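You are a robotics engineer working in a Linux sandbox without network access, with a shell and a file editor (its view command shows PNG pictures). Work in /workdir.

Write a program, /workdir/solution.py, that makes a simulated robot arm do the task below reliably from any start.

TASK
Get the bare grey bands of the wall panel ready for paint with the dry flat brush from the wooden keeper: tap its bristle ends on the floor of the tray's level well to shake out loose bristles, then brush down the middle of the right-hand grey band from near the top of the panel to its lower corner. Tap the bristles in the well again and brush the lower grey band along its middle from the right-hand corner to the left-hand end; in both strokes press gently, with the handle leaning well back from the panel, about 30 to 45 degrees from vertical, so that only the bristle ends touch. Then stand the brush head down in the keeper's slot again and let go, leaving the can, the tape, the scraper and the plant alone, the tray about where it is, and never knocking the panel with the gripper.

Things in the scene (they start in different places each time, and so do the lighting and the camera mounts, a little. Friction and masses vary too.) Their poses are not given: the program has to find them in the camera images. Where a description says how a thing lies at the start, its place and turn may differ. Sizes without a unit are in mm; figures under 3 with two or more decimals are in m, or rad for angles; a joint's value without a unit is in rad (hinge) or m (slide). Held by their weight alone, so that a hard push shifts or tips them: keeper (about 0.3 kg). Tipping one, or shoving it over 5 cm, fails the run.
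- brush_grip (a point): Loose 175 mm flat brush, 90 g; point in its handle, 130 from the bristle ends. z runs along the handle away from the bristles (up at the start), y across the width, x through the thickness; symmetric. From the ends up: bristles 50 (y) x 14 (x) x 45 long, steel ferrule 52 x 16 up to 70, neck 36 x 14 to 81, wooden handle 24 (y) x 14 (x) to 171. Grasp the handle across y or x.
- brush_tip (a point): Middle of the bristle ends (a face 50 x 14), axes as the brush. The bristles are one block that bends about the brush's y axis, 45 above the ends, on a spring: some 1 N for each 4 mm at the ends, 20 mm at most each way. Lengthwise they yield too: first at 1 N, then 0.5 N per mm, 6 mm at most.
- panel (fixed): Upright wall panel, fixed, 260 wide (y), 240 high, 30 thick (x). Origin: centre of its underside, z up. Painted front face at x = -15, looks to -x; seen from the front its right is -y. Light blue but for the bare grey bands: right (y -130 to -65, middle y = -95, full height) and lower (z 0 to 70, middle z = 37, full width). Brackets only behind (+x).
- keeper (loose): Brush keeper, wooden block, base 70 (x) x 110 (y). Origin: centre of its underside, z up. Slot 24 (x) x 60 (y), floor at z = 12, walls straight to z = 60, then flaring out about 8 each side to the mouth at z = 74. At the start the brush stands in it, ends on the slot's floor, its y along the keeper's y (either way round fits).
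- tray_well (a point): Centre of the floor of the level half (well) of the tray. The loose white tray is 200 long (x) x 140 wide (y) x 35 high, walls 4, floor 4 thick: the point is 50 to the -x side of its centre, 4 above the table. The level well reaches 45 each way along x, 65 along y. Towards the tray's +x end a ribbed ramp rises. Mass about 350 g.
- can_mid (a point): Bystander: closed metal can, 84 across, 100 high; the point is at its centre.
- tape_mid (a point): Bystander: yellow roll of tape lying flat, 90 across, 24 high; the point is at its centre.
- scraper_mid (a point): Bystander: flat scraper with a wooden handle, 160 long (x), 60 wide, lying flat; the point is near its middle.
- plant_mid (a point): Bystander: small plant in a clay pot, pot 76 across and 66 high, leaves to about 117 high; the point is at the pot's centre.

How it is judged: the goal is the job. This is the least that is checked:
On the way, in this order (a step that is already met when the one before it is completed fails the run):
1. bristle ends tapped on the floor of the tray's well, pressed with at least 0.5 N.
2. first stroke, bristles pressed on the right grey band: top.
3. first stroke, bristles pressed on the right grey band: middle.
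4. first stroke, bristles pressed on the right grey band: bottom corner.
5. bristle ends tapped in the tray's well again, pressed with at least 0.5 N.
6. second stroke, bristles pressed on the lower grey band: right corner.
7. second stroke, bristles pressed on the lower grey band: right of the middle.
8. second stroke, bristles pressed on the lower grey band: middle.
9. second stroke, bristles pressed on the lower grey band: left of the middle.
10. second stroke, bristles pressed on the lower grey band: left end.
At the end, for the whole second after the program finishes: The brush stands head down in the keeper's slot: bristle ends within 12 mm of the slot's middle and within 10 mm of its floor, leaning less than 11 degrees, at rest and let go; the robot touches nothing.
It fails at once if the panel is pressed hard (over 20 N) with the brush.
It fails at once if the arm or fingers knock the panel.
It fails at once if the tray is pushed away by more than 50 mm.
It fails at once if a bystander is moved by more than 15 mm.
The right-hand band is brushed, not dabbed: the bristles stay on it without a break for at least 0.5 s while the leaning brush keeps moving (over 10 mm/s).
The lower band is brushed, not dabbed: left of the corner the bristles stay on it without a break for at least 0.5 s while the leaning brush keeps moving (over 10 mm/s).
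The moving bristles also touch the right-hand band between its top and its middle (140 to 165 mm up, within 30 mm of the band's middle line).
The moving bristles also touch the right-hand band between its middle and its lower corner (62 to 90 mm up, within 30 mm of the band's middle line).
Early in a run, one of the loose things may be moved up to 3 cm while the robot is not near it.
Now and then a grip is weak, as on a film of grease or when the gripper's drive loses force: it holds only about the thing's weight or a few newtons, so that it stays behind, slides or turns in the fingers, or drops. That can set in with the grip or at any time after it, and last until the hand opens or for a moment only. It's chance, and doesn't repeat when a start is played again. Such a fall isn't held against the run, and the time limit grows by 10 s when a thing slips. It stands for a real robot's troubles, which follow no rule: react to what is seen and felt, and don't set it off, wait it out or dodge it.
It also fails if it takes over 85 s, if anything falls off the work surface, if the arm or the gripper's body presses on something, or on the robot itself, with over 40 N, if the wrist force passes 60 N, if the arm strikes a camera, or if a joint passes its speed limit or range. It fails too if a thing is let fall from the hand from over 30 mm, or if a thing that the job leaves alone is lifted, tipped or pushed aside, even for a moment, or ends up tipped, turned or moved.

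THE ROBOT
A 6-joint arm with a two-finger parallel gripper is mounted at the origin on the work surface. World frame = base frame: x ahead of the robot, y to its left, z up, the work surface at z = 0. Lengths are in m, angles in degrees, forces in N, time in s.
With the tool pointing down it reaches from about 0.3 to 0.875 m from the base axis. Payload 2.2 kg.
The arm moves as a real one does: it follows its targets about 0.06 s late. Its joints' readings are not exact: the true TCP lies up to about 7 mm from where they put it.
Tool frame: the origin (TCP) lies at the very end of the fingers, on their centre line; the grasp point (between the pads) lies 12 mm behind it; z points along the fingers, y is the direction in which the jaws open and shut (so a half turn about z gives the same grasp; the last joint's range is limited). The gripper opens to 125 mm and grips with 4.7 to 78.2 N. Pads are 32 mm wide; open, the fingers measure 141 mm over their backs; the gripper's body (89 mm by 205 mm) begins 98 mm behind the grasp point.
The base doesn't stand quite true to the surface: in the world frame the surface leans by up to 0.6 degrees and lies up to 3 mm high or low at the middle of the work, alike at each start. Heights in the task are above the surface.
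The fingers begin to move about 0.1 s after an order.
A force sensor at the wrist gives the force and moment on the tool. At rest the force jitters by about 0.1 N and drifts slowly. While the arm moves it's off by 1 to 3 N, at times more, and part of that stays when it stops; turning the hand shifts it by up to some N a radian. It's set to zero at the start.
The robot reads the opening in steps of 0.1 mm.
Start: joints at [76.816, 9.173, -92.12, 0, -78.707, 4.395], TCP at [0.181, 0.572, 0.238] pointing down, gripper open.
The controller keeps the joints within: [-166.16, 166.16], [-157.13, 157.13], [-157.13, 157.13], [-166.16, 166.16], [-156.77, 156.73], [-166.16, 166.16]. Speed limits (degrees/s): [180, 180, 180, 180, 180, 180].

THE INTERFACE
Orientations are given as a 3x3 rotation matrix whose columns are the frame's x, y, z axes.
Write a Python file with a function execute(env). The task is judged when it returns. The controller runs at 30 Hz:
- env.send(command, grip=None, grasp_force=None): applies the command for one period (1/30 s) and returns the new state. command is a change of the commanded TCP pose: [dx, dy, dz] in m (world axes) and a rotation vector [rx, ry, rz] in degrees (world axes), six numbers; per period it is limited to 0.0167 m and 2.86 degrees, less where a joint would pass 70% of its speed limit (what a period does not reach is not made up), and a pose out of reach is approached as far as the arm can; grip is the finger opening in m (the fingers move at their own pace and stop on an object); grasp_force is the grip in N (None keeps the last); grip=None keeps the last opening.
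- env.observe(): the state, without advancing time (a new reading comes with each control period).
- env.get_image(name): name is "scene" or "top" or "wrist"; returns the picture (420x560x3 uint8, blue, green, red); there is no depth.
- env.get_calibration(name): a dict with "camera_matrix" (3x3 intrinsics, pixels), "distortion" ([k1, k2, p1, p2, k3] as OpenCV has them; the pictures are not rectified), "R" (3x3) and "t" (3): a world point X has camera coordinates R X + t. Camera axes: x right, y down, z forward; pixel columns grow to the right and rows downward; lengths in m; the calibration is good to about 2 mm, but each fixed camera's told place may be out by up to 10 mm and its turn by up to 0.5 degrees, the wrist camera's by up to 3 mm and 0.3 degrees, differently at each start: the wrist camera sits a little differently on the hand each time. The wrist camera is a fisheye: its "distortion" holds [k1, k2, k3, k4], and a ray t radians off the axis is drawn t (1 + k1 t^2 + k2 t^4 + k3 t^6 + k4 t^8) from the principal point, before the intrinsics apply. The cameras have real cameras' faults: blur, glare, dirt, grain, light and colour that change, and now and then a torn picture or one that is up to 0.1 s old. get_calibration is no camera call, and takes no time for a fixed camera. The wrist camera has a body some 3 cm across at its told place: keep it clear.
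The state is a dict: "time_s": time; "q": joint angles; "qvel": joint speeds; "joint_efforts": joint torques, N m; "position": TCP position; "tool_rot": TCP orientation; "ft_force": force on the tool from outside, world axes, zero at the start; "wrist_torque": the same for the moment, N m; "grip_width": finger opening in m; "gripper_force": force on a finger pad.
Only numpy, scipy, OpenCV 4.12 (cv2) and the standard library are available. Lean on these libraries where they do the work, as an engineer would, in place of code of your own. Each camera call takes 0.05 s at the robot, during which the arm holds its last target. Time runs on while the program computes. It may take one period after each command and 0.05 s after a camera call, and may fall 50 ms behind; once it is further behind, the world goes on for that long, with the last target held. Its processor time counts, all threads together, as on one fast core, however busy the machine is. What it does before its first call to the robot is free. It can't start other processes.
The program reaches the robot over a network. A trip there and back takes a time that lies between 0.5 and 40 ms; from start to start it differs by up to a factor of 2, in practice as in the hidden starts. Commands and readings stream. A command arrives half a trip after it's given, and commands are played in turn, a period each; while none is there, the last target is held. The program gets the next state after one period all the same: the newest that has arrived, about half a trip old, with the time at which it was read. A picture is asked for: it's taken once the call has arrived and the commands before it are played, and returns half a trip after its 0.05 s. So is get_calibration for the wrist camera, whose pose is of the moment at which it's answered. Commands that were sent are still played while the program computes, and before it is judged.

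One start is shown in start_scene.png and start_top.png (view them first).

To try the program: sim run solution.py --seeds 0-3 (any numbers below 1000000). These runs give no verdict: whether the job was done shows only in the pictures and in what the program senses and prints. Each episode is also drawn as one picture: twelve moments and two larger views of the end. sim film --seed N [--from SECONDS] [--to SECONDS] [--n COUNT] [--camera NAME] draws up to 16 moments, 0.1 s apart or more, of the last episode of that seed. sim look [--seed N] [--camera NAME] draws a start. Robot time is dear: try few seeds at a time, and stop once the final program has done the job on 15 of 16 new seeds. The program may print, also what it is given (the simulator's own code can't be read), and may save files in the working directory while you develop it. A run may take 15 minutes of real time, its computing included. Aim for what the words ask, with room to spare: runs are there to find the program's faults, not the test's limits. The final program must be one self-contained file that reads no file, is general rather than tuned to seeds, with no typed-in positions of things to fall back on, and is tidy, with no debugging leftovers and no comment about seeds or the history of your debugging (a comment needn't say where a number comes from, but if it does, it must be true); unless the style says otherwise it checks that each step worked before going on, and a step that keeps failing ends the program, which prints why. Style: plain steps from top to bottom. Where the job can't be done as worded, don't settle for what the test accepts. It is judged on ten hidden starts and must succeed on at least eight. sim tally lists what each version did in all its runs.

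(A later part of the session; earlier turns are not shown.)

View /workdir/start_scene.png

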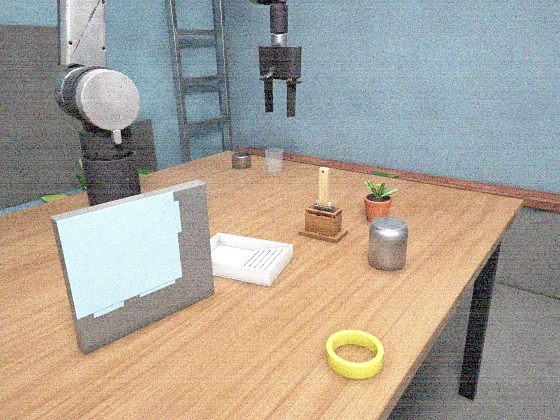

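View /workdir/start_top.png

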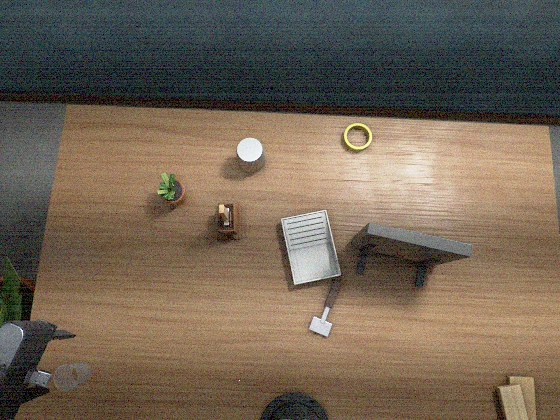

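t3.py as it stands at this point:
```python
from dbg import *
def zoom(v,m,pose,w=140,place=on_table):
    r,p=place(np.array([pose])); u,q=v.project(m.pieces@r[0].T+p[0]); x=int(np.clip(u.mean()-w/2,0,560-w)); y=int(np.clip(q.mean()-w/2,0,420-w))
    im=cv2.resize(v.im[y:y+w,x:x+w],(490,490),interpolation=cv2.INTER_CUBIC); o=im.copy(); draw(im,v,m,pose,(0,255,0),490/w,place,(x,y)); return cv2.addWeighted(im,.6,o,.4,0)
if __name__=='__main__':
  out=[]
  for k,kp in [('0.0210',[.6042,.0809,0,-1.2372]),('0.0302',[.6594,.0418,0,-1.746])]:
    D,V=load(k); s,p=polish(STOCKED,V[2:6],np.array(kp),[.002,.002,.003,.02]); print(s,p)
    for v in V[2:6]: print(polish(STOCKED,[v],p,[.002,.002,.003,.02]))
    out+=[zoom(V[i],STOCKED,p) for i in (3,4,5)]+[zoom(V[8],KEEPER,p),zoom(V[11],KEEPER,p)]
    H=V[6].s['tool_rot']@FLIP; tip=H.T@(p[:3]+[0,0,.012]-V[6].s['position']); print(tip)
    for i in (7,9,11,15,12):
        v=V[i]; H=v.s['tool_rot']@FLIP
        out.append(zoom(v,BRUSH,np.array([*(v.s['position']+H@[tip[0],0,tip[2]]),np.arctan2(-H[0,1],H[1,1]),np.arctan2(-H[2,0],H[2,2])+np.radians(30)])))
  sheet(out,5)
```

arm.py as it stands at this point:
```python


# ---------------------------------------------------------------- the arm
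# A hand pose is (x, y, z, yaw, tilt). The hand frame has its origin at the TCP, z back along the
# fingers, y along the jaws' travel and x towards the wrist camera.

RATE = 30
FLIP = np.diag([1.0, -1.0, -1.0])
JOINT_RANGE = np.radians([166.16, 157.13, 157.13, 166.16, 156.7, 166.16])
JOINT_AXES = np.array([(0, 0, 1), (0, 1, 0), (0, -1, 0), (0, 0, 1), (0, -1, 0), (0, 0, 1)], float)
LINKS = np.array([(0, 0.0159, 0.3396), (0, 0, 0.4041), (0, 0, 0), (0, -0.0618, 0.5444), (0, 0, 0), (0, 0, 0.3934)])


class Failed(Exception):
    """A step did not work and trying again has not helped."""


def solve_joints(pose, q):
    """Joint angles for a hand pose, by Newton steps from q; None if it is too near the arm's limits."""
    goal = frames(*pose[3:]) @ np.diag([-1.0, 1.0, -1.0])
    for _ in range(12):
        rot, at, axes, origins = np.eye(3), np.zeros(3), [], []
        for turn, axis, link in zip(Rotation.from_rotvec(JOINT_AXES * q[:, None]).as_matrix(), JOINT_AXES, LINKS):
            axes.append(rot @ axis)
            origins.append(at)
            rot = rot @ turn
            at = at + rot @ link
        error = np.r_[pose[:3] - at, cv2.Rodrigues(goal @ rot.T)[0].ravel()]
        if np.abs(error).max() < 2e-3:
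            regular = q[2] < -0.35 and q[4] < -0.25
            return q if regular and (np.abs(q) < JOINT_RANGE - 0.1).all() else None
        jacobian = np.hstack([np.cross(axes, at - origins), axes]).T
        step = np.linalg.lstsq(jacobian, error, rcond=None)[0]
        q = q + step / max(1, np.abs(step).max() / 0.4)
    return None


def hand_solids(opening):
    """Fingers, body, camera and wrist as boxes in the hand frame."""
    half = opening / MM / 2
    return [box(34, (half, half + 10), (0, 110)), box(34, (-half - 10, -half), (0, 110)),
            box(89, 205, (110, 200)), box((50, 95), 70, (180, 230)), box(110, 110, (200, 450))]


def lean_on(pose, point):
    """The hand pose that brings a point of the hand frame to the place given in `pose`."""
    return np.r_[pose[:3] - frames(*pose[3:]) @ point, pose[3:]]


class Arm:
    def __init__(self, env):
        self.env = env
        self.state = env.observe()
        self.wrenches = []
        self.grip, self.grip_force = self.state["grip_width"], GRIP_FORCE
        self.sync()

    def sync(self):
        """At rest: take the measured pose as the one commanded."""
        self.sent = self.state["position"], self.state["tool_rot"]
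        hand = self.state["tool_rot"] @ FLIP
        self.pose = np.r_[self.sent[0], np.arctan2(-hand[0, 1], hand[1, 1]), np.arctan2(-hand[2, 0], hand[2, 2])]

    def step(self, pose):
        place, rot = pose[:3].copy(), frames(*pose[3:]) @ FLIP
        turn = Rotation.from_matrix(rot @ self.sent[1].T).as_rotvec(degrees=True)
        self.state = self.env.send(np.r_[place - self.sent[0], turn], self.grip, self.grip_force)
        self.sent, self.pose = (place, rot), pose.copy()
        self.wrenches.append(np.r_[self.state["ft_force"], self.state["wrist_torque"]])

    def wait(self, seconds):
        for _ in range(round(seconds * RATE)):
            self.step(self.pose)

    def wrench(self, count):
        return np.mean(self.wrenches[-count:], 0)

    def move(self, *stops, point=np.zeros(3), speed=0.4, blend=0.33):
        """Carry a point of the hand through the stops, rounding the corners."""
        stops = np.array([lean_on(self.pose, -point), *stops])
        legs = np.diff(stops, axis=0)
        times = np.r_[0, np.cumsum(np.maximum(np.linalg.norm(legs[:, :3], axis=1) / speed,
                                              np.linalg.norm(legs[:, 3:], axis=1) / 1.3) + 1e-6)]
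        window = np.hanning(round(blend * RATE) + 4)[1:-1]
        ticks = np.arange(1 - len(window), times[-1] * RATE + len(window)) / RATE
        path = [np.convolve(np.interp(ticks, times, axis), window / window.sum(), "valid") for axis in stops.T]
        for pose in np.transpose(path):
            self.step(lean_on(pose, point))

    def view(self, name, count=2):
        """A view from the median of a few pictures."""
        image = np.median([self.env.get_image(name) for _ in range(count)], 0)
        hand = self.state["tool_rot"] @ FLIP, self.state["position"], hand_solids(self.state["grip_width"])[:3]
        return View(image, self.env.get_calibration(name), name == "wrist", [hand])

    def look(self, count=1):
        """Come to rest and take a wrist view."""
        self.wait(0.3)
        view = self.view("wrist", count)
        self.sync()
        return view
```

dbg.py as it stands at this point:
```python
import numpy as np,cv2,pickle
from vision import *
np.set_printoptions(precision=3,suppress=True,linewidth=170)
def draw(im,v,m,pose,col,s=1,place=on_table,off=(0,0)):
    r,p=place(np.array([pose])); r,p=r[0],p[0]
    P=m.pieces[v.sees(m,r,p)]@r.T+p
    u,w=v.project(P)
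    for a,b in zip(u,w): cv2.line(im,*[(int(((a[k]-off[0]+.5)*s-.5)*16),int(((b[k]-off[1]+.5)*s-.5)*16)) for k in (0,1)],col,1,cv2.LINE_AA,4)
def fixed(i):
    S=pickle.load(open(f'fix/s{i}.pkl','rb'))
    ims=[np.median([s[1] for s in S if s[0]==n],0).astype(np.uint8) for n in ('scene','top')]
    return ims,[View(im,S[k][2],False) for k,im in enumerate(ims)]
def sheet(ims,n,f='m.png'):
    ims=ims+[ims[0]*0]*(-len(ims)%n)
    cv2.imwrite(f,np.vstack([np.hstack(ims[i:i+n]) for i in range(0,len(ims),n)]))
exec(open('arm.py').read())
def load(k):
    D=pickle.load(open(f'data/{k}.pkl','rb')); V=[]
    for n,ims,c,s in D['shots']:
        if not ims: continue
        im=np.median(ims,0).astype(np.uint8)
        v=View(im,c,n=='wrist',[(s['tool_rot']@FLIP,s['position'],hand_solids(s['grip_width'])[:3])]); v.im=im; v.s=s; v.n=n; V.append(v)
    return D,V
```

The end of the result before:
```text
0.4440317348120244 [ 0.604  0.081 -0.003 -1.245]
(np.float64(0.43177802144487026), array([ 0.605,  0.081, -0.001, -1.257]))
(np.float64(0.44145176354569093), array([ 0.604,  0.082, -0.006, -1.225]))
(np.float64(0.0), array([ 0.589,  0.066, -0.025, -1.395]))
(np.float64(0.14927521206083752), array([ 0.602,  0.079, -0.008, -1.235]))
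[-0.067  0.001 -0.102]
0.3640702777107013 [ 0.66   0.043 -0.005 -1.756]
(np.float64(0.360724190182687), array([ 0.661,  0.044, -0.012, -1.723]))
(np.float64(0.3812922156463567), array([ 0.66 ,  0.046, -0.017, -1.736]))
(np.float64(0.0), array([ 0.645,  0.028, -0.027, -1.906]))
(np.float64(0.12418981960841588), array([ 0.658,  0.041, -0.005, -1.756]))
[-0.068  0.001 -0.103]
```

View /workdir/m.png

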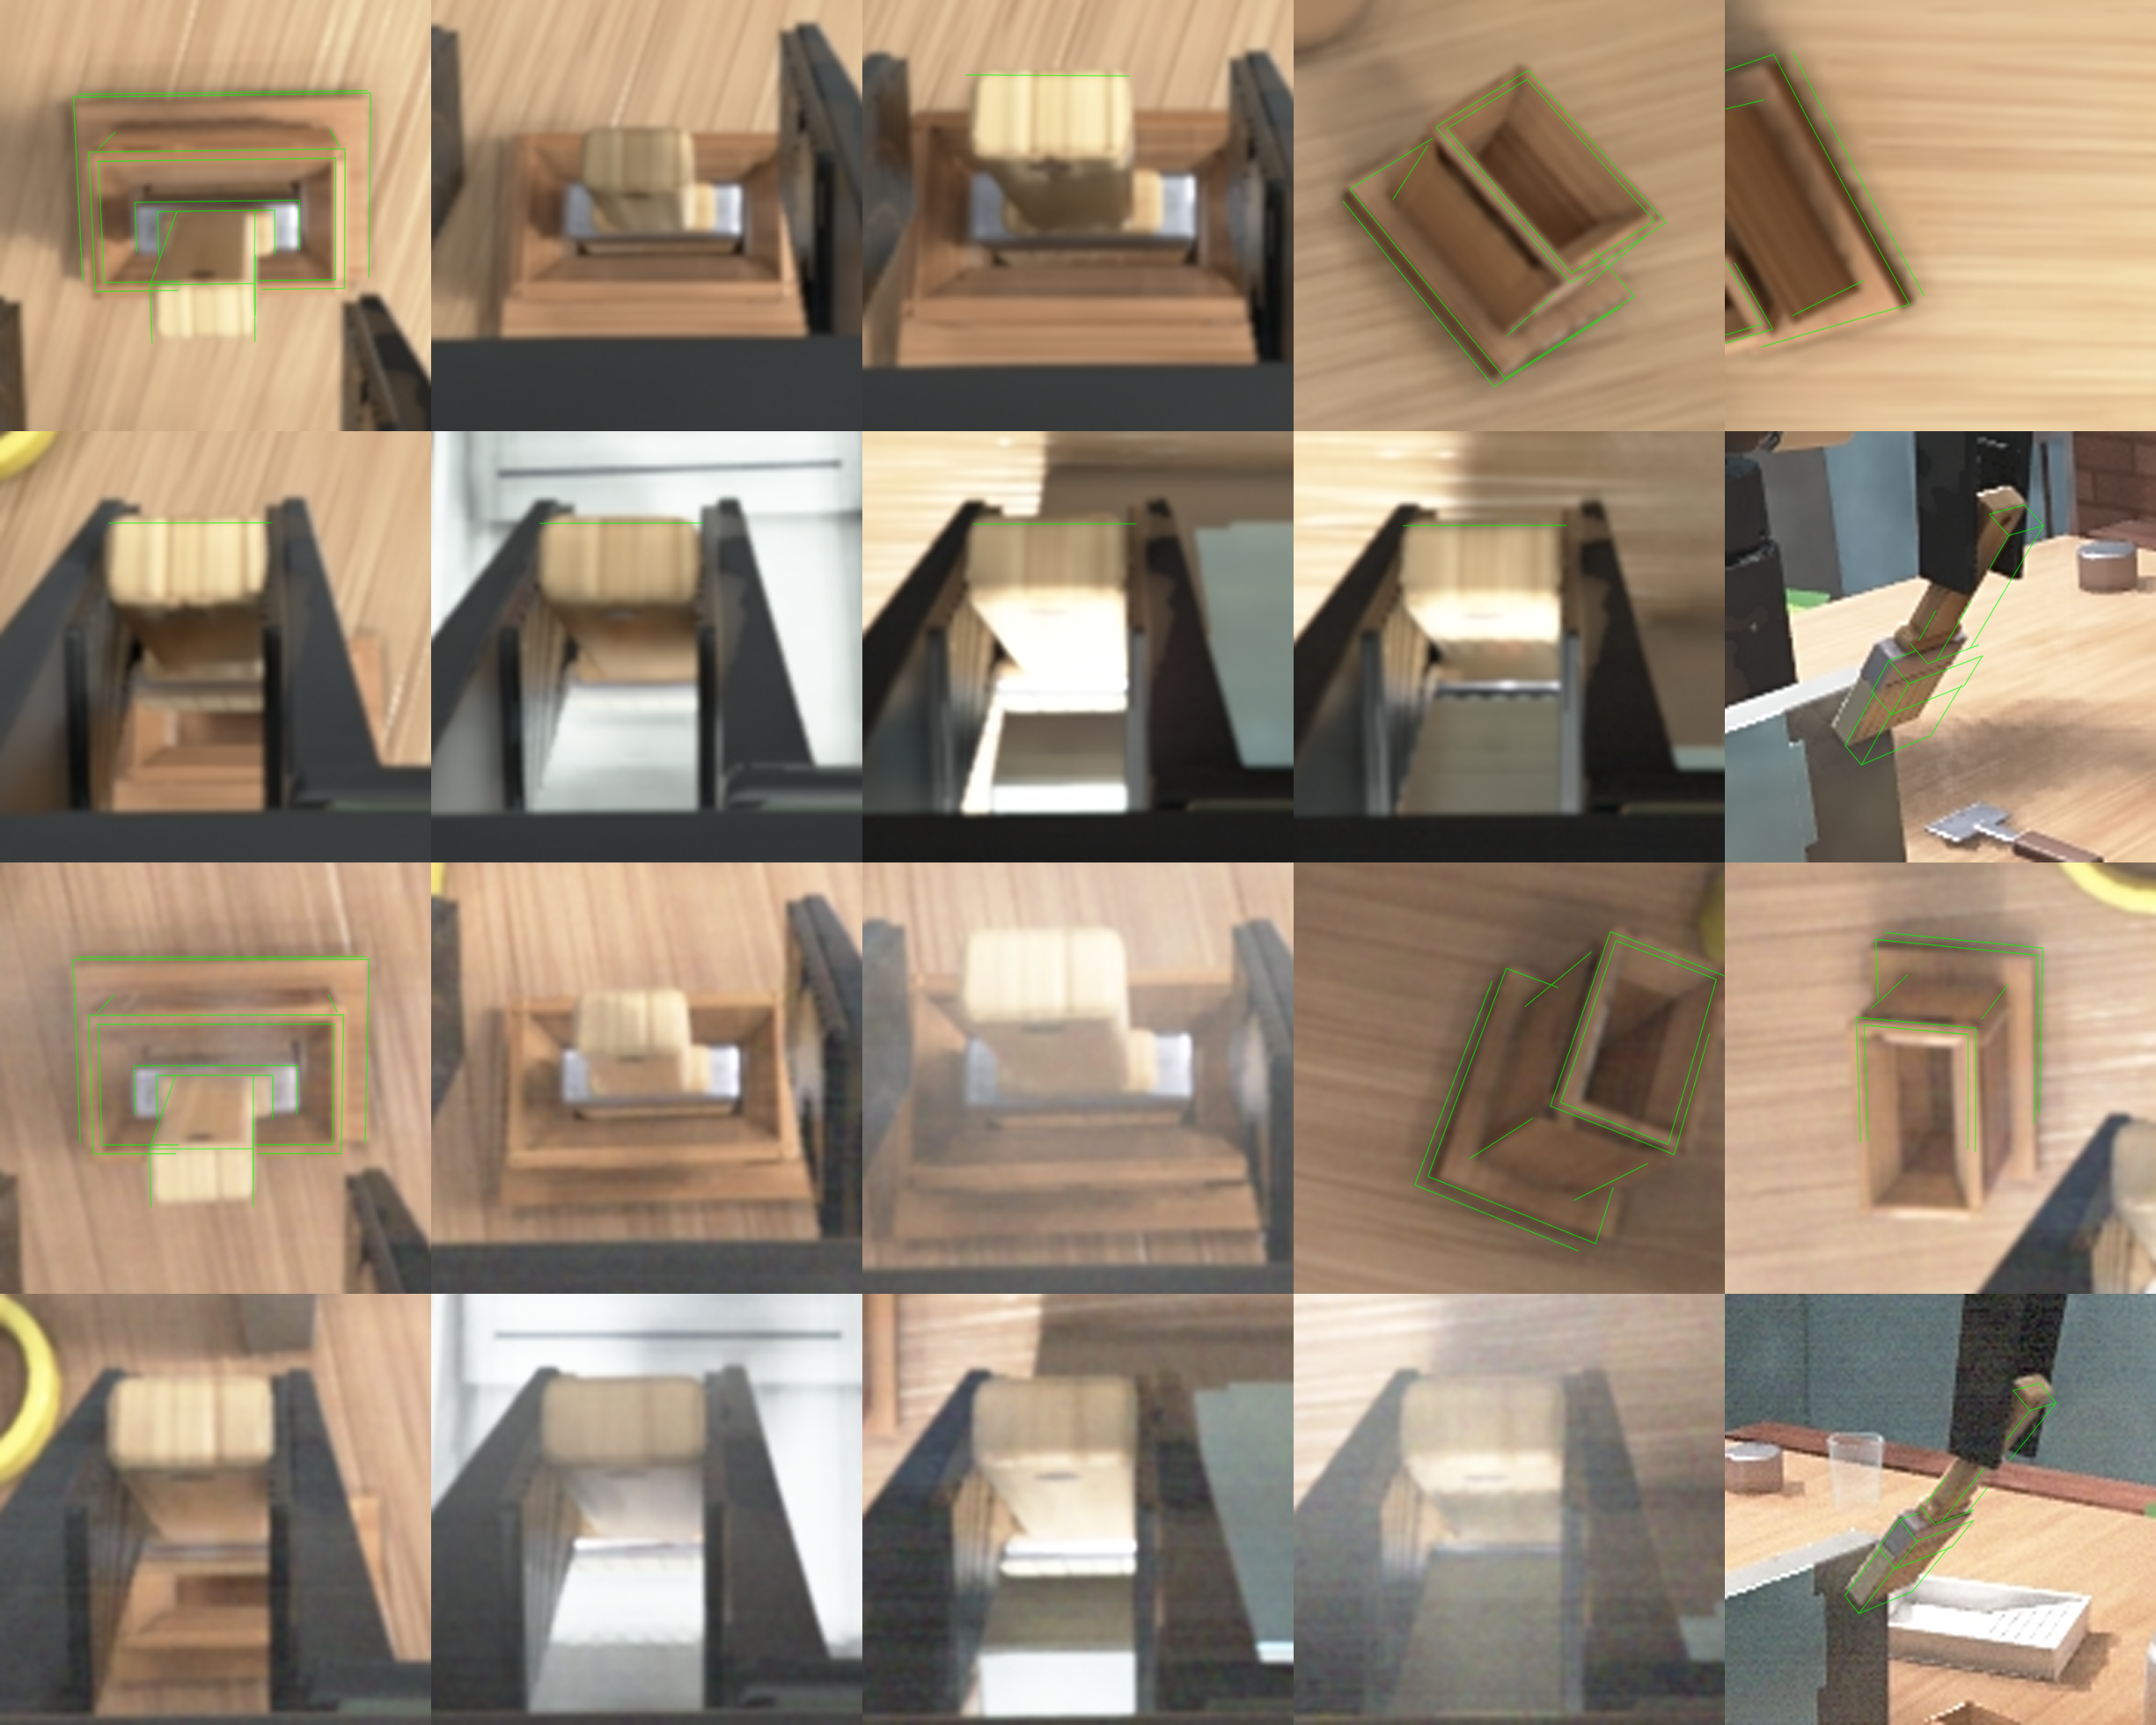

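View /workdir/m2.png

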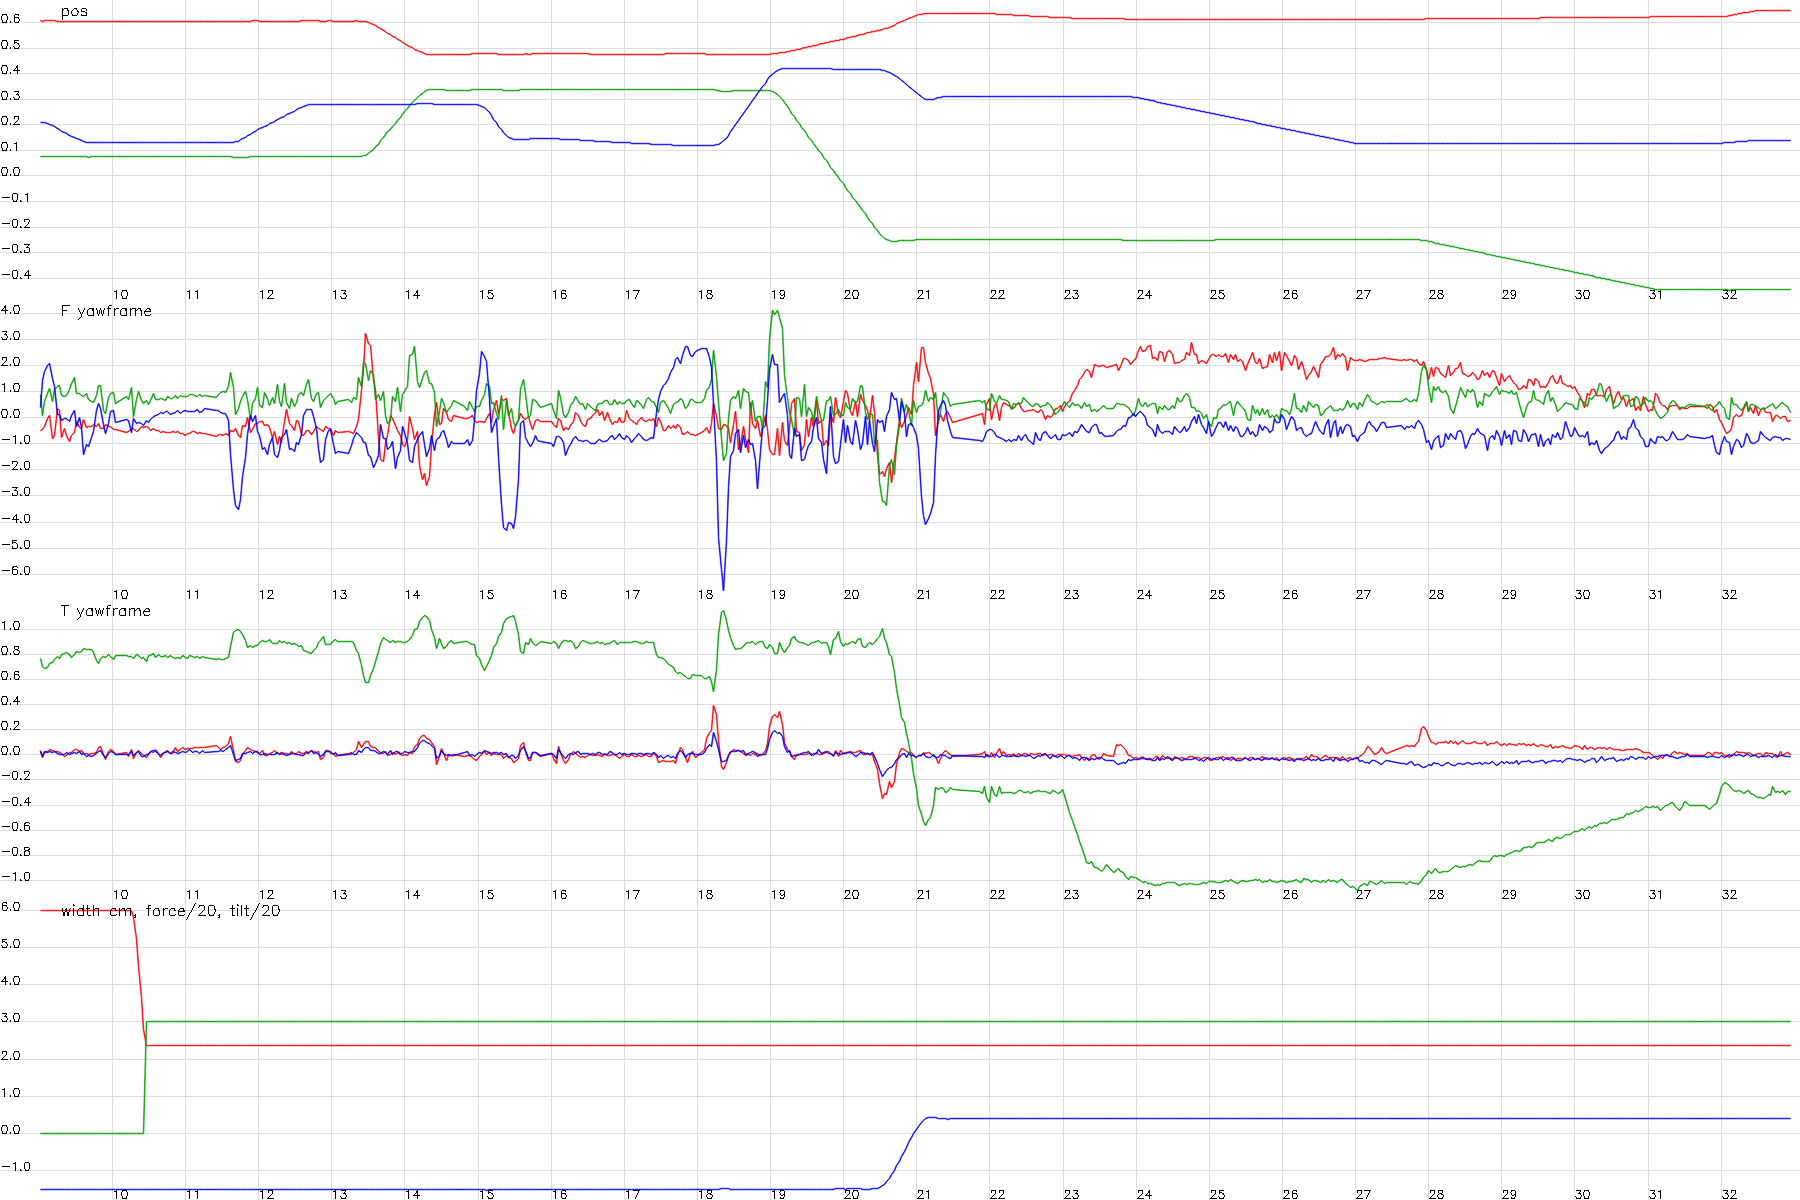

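```bash
cd /workdir; python3 - <<'E'
s=open('arm.py').read()
s=s.replace('''def lean_on''','''def hand_blocks(opening):
    """The parts of the hand that stand in a camera's way."""
    return hand_solids(opening)[:2] + [box(38, 205, (108, 200))]


def lean_on''').replace('hand_solids(self.state["grip_width"])[:3]','hand_blocks(self.state["grip_width"])').replace('box(34,','box(32,')
open('arm.py','w').write(s)
s=open('dbg.py').read().replace("hand_solids(s['grip_width'])[:3]","hand_blocks(s['grip_width'])"); open('dbg.py','w').write(s)
E
cat > t4.py <<'E'
from dbg import *
from t3 import zoom
import time
def patch(pose,xs,ys,zs):
    p=np.stack(np.meshgrid(xs,ys,zs,indexing='ij'),-1)*MM
    return (p@frames(pose[3]).T+pose[:3]).reshape(len(xs),-1,3)
for i in range(14):
    ims,(sc,top)=fixed(i)
    tray=max((search(TRAY,[top],g,.018,.006,g[3]+np.radians([-8,0,8]),1.5) for b,g in blobs(top,.03,whiteness,(200,140),1)),key=lambda c:c[0])[1]
    r=[]
    w=lambda a:(a+np.pi/2)%np.pi-np.pi/2
    for d in (0,np.pi):
        pr=top.colour(patch([*tray[:3],w(tray[3])+d],np.arange(8,85,4),np.arange(-40,41,4),[20])).mean((1,2))
        r.append(np.median(np.abs(np.diff(pr,2))))
    panel=max((search(PANEL,[top],g,.048,.008,g[3]+np.radians([-8,0,8]),1.5) for b,g in blobs(top,.24,greyness,(30,260),2)),key=lambda c:c[0])[1]; panel[3]=w(panel[3])
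    b=[greyness(sc.colour(patch(panel,[15],*a))).mean() for a in [(np.arange(-90,30,10),np.arange(110,200,10)),(np.arange(-90,90,10),[30,40])]]
    print(i,np.array(r),np.array(b))
out=[]
for k,kp,pp in [('0.0210',[.6042,.0809,0,-1.2372],[.5095,-.3535,0,.005]),('0.0302',[.6594,.0418,0,-1.746],[.615,-.193,0,-.0995])]:
    D,V=load(k); pp=np.array(pp)
    s,p=search(PANEL,[V[1]],pp,.028,.004,pp[3]+np.radians([-3,0,3])); print('panel',s,p); s,pp=polish(PANEL,[V[1]],p,[.002,.002,.004,.01]); print(s,pp); out.append(zoom(V[1],PANEL,pp,340))
    for b,g in [(0,np.array(kp))]+blobs(V[0],.04,woodwork,(70,100),5):
        t=time.time(); print('cand',g,search(STOCKED,[V[2]],g,.04,.005,np.radians(np.arange(0,180,15))),time.time()-t)
    s,kp=polish(STOCKED,V[2:4],np.array(kp),[.002,.002,.003,.02]);print(s,kp)
    for i in (3,4,5,8,11):
        V[i].blocks.append((frames(kp[3]),kp[:3],KEEPER.solids))
        print(i,polish(BRUSH,[V[i]],np.r_[kp[:2],kp[2]+.012,kp[3],0],[.002,.002,0,.02,.02]), polish(KEEPER,[V[i]],kp,[.003,.003,0,.02]))
    for i in (12,16,18):
        v=V[i]; s,ps=search(PANEL,[v],pp,.028,.004,[pp[3]]); s,ps=polish(PANEL,[v],np.r_[ps[:3],pp[3]],[.004,.004,.004,0],(2,1.5,.7,.7)); 
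        v.t=v.t+(v.R@(ps[:3]-pp[:3])).astype(np.float32); print('scene off',s,ps-pp)
        H=v.s['tool_rot']@FLIP
        def place(h):
            r=frames(0,h[:,2]); return H@r, v.s['position']+(np.array([0,0,.012])+np.einsum('nij,nj->ni',r,np.c_[h[:,0],0*h[:,0],-h[:,1]]))@H.T
        t=time.time(); c=[]
        for b in np.radians(np.arange(-30,80,4)):
            g=grid([0,.135,b],[.004,.004,0],[4,10,0]); sc=support(BRUSH,[v],g,1,place); c.append((sc.max(),g[sc.argmax()]))
        print(np.array([x[0] for x in c])); h=max(c,key=lambda x:x[0])[1]; s,h=polish(BRUSH,[v],h,[.002,.002,.03],place=place); print(s,h,time.time()-t); out.append(zoom(v,BRUSH,h,140,place))
sheet(out,4)
E
python3 t4.py
```

View /workdir/m.png

```text
0 [0.091 0.001] [ 0.07  -0.167]
1 [0.103 0.001] [ 0.116 -0.093]
2 [0.149 0.002] [ 0.151 -0.161]
3 [0.131 0.002] [ 0.154 -0.098]
4 [0.16  0.003] [ 0.087 -0.199]
5 [0.066 0.   ] [ 0.079 -0.273]
6 [0.103 0.002] [ 0.04  -0.193]
7 [0.134 0.001] [ 0.172 -0.077]
8 [0.152 0.001] [ 0.069 -0.237]
9 [0.034 0.   ] [-0.05  -0.346]
10 [0.137 0.002] [ 0.122 -0.209]
11 [0.019 0.   ] [-0.007 -0.34 ]
12 [0.184 0.004] [ 0.06  -0.223]
13 [0.121 0.003] [ 0.146 -0.201]
panel 0.4487056115536747 [ 0.521 -0.349  0.     0.04 ]
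0.5415510073357149 [ 0.52  -0.352 -0.013  0.035]
cand [ 0.604  0.081  0.    -1.237] (np.float64(0.4314408609662981), array([0.605, 0.081, 0.   , 1.889])) 0.1783463954925537
cand [0.622 0.078 0.    1.92 ] (np.float64(0.4314968416583109), array([0.605, 0.081, 0.   , 1.884])) 0.1031033992767334
cand [ 0.778 -0.018  0.     1.745] (np.float64(0.19715303265068132), array([0.748, 0.002, 0.   , 0.   ])) 0.08348822593688965
cand [ 0.424 -0.006  0.     1.571] (np.float64(0.2136634410146517), array([ 0.424, -0.02 ,  0.   ,  1.626])) 0.07421755790710449
cand [ 0.502 -0.246  0.     2.094] (np.float64(0.0), array([ 0.443, -0.305,  0.   , -0.3  ])) 0.017765283584594727
cand [0.73 0.12 0.   0.  ] (np.float64(0.19594910179191383), array([0.698, 0.171, 0.   , 2.678])) 0.07754278182983398
0.4428813673041158 [ 0.604  0.082 -0.005 -1.242]
3 (np.float64(0.5004384731062), array([ 0.603,  0.082,  0.007, -1.235,  0.007])) (np.float64(0.39418175336092265), array([ 0.605,  0.082, -0.005, -1.235]))
4 (np.float64(0.5048284969112158), array([ 0.603,  0.081,  0.007, -1.25 ,  0.013])) (np.float64(0.3477578414113898), array([ 0.604,  0.08 , -0.005, -1.245]))
5 (np.float64(0.4811184551186379), array([ 0.604,  0.08 ,  0.007, -1.247,  0.003])) (np.float64(0.3096297784899989), array([ 0.609,  0.078, -0.005, -1.237]))
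8 (np.float64(0.09611326786036704), array([ 0.602,  0.082,  0.007, -1.272,  0.005])) (np.float64(0.45937773638859547), array([ 0.61 ,  0.08 , -0.005, -1.237]))
11 (np.float64(0.17516047613961355), array([ 0.593,  0.07 ,  0.007, -1.355, -0.097])) (np.float64(0.514588095925071), array([ 0.602,  0.081, -0.005, -1.237]))
scene off 0.4615635284005779 [-0.008 -0.005  0.003  0.   ]
[0.207 0.202 0.212 0.216 0.232 0.234 0.234 0.273 0.276 0.267 0.299 0.302 0.352 0.341 0.376 0.491 0.415 0.402 0.382 0.353 0.345 0.35  0.351 0.403 0.366 0.348 0.251 0.249]
0.5392252996898064 [-0.002  0.124  0.527] 0.08257126808166504
scene off 0.44931676148106814 [-0.01  -0.004  0.003  0.   ]
[0.239 0.244 0.26  0.275 0.298 0.32  0.297 0.278 0.277 0.267 0.305 0.374 0.428 0.414 0.428 0.436 0.411 0.399 0.388 0.346 0.297 0.2   0.165 0.159 0.151 0.158 0.14  0.136]
0.47581528738890494 [-0.002  0.124  0.494] 0.07834672927856445
scene off 0.5829844901232215 [-0.007 -0.005  0.017  0.   ]
[0.216 0.212 0.212 0.207 0.201 0.192 0.192 0.219 0.221 0.206 0.232 0.27  0.328 0.315 0.377 0.485 0.386 0.355 0.401 0.29  0.215 0.201 0.175 0.173 0.149 0.142 0.21  0.211]
0.4818360091195851 [0.004 0.137 0.516] 0.06366634368896484
panel 0.40250267105629295 [ 0.613 -0.185  0.    -0.095]
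0.45044768940413993 [ 0.613 -0.184 -0.007 -0.087]
cand [ 0.659  0.042  0.    -1.746] (np.float64(0.34586201463215777), array([0.66 , 0.042, 0.   , 1.394])) 0.06871771812438965
cand [0.646 0.042 0.    1.396] (np.float64(0.3457836100281173), array([0.66 , 0.042, 0.   , 1.391])) 0.062835693359375
cand [ 0.748 -0.072  0.     1.745] (np.float64(0.19370567587756338), array([ 0.752, -0.056,  0.   ,  2.95 ])) 0.06011557579040527
cand [ 0.562 -0.246  0.     0.   ] (np.float64(0.0), array([ 0.503, -0.305,  0.   , -0.3  ])) 0.012870550155639648
cand [ 0.412 -0.006  0.     0.873] (np.float64(0.14852348460682188), array([ 0.415, -0.012,  0.   ,  1.087])) 0.05854153633117676
cand [0.226 0.636 0.    0.   ] (np.float64(0.0), array([ 0.167,  0.577,  0.   , -0.3  ])) 0.012810230255126953
0.3648330309115475 [ 0.66   0.043 -0.005 -1.756]
3 (np.float64(0.46321257818604855), array([ 0.66 ,  0.043,  0.007, -1.746,  0.007])) (np.float64(0.3271100100577754), array([ 0.661,  0.044, -0.005, -1.723]))
4 (np.float64(0.4716584722516394), array([ 0.66 ,  0.043,  0.007, -1.751,  0.015])) (np.float64(0.34009931316483494), array([ 0.66 ,  0.041, -0.005, -1.711]))
5 (np.float64(0.39232117677978834), array([ 0.66 ,  0.043,  0.007, -1.728,  0.015])) (np.float64(0.2668104926598012), array([ 0.662,  0.046, -0.005, -1.703]))
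8 (np.float64(0.2279816059151081), array([ 0.661,  0.052,  0.007, -1.696,  0.   ])) (np.float64(0.3818669864787391), array([ 0.664,  0.04 , -0.005, -1.708]))
11 (np.float64(0.25784171341163203), array([ 0.667,  0.041,  0.007, -1.726,  0.15 ])) (np.float64(0.39840206725145744), array([ 0.658,  0.046, -0.005, -1.731]))
scene off 0.595546243510721 [ 0.    -0.004  0.008  0.   ]
[0.212 0.217 0.219 0.24  0.251 0.258 0.26  0.286 0.321 0.285 0.292 0.31  0.337 0.343 0.367 0.463 0.401 0.334 0.324 0.363 0.394 0.378 0.319 0.315 0.341 0.361 0.361 0.352]
0.47877682913587216 [0.001 0.135 0.524] 0.05116105079650879
scene off 0.5771681559834503 [-0.    -0.003  0.007  0.   ]
[0.277 0.285 0.284 0.278 0.284 0.274 0.27  0.29  0.28  0.31  0.294 0.305 0.339 0.386 0.359 0.358 0.372 0.329 0.339 0.205 0.149 0.143 0.147 0.169 0.163 0.175 0.188 0.192]
0.408635336968487 [-0.009  0.132  0.391] 0.05032181739807129
scene off 0.5352592172548752 [-0.    -0.003  0.007  0.   ]
[0.2   0.207 0.195 0.203 0.214 0.195 0.231 0.255 0.258 0.266 0.271 0.31  0.334 0.348 0.418 0.441 0.382 0.371 0.354 0.309 0.196 0.204 0.175 0.171 0.182 0.167 0.162 0.203]
0.45439166972932643 [0.003 0.134 0.497] 0.05537700653076172
```

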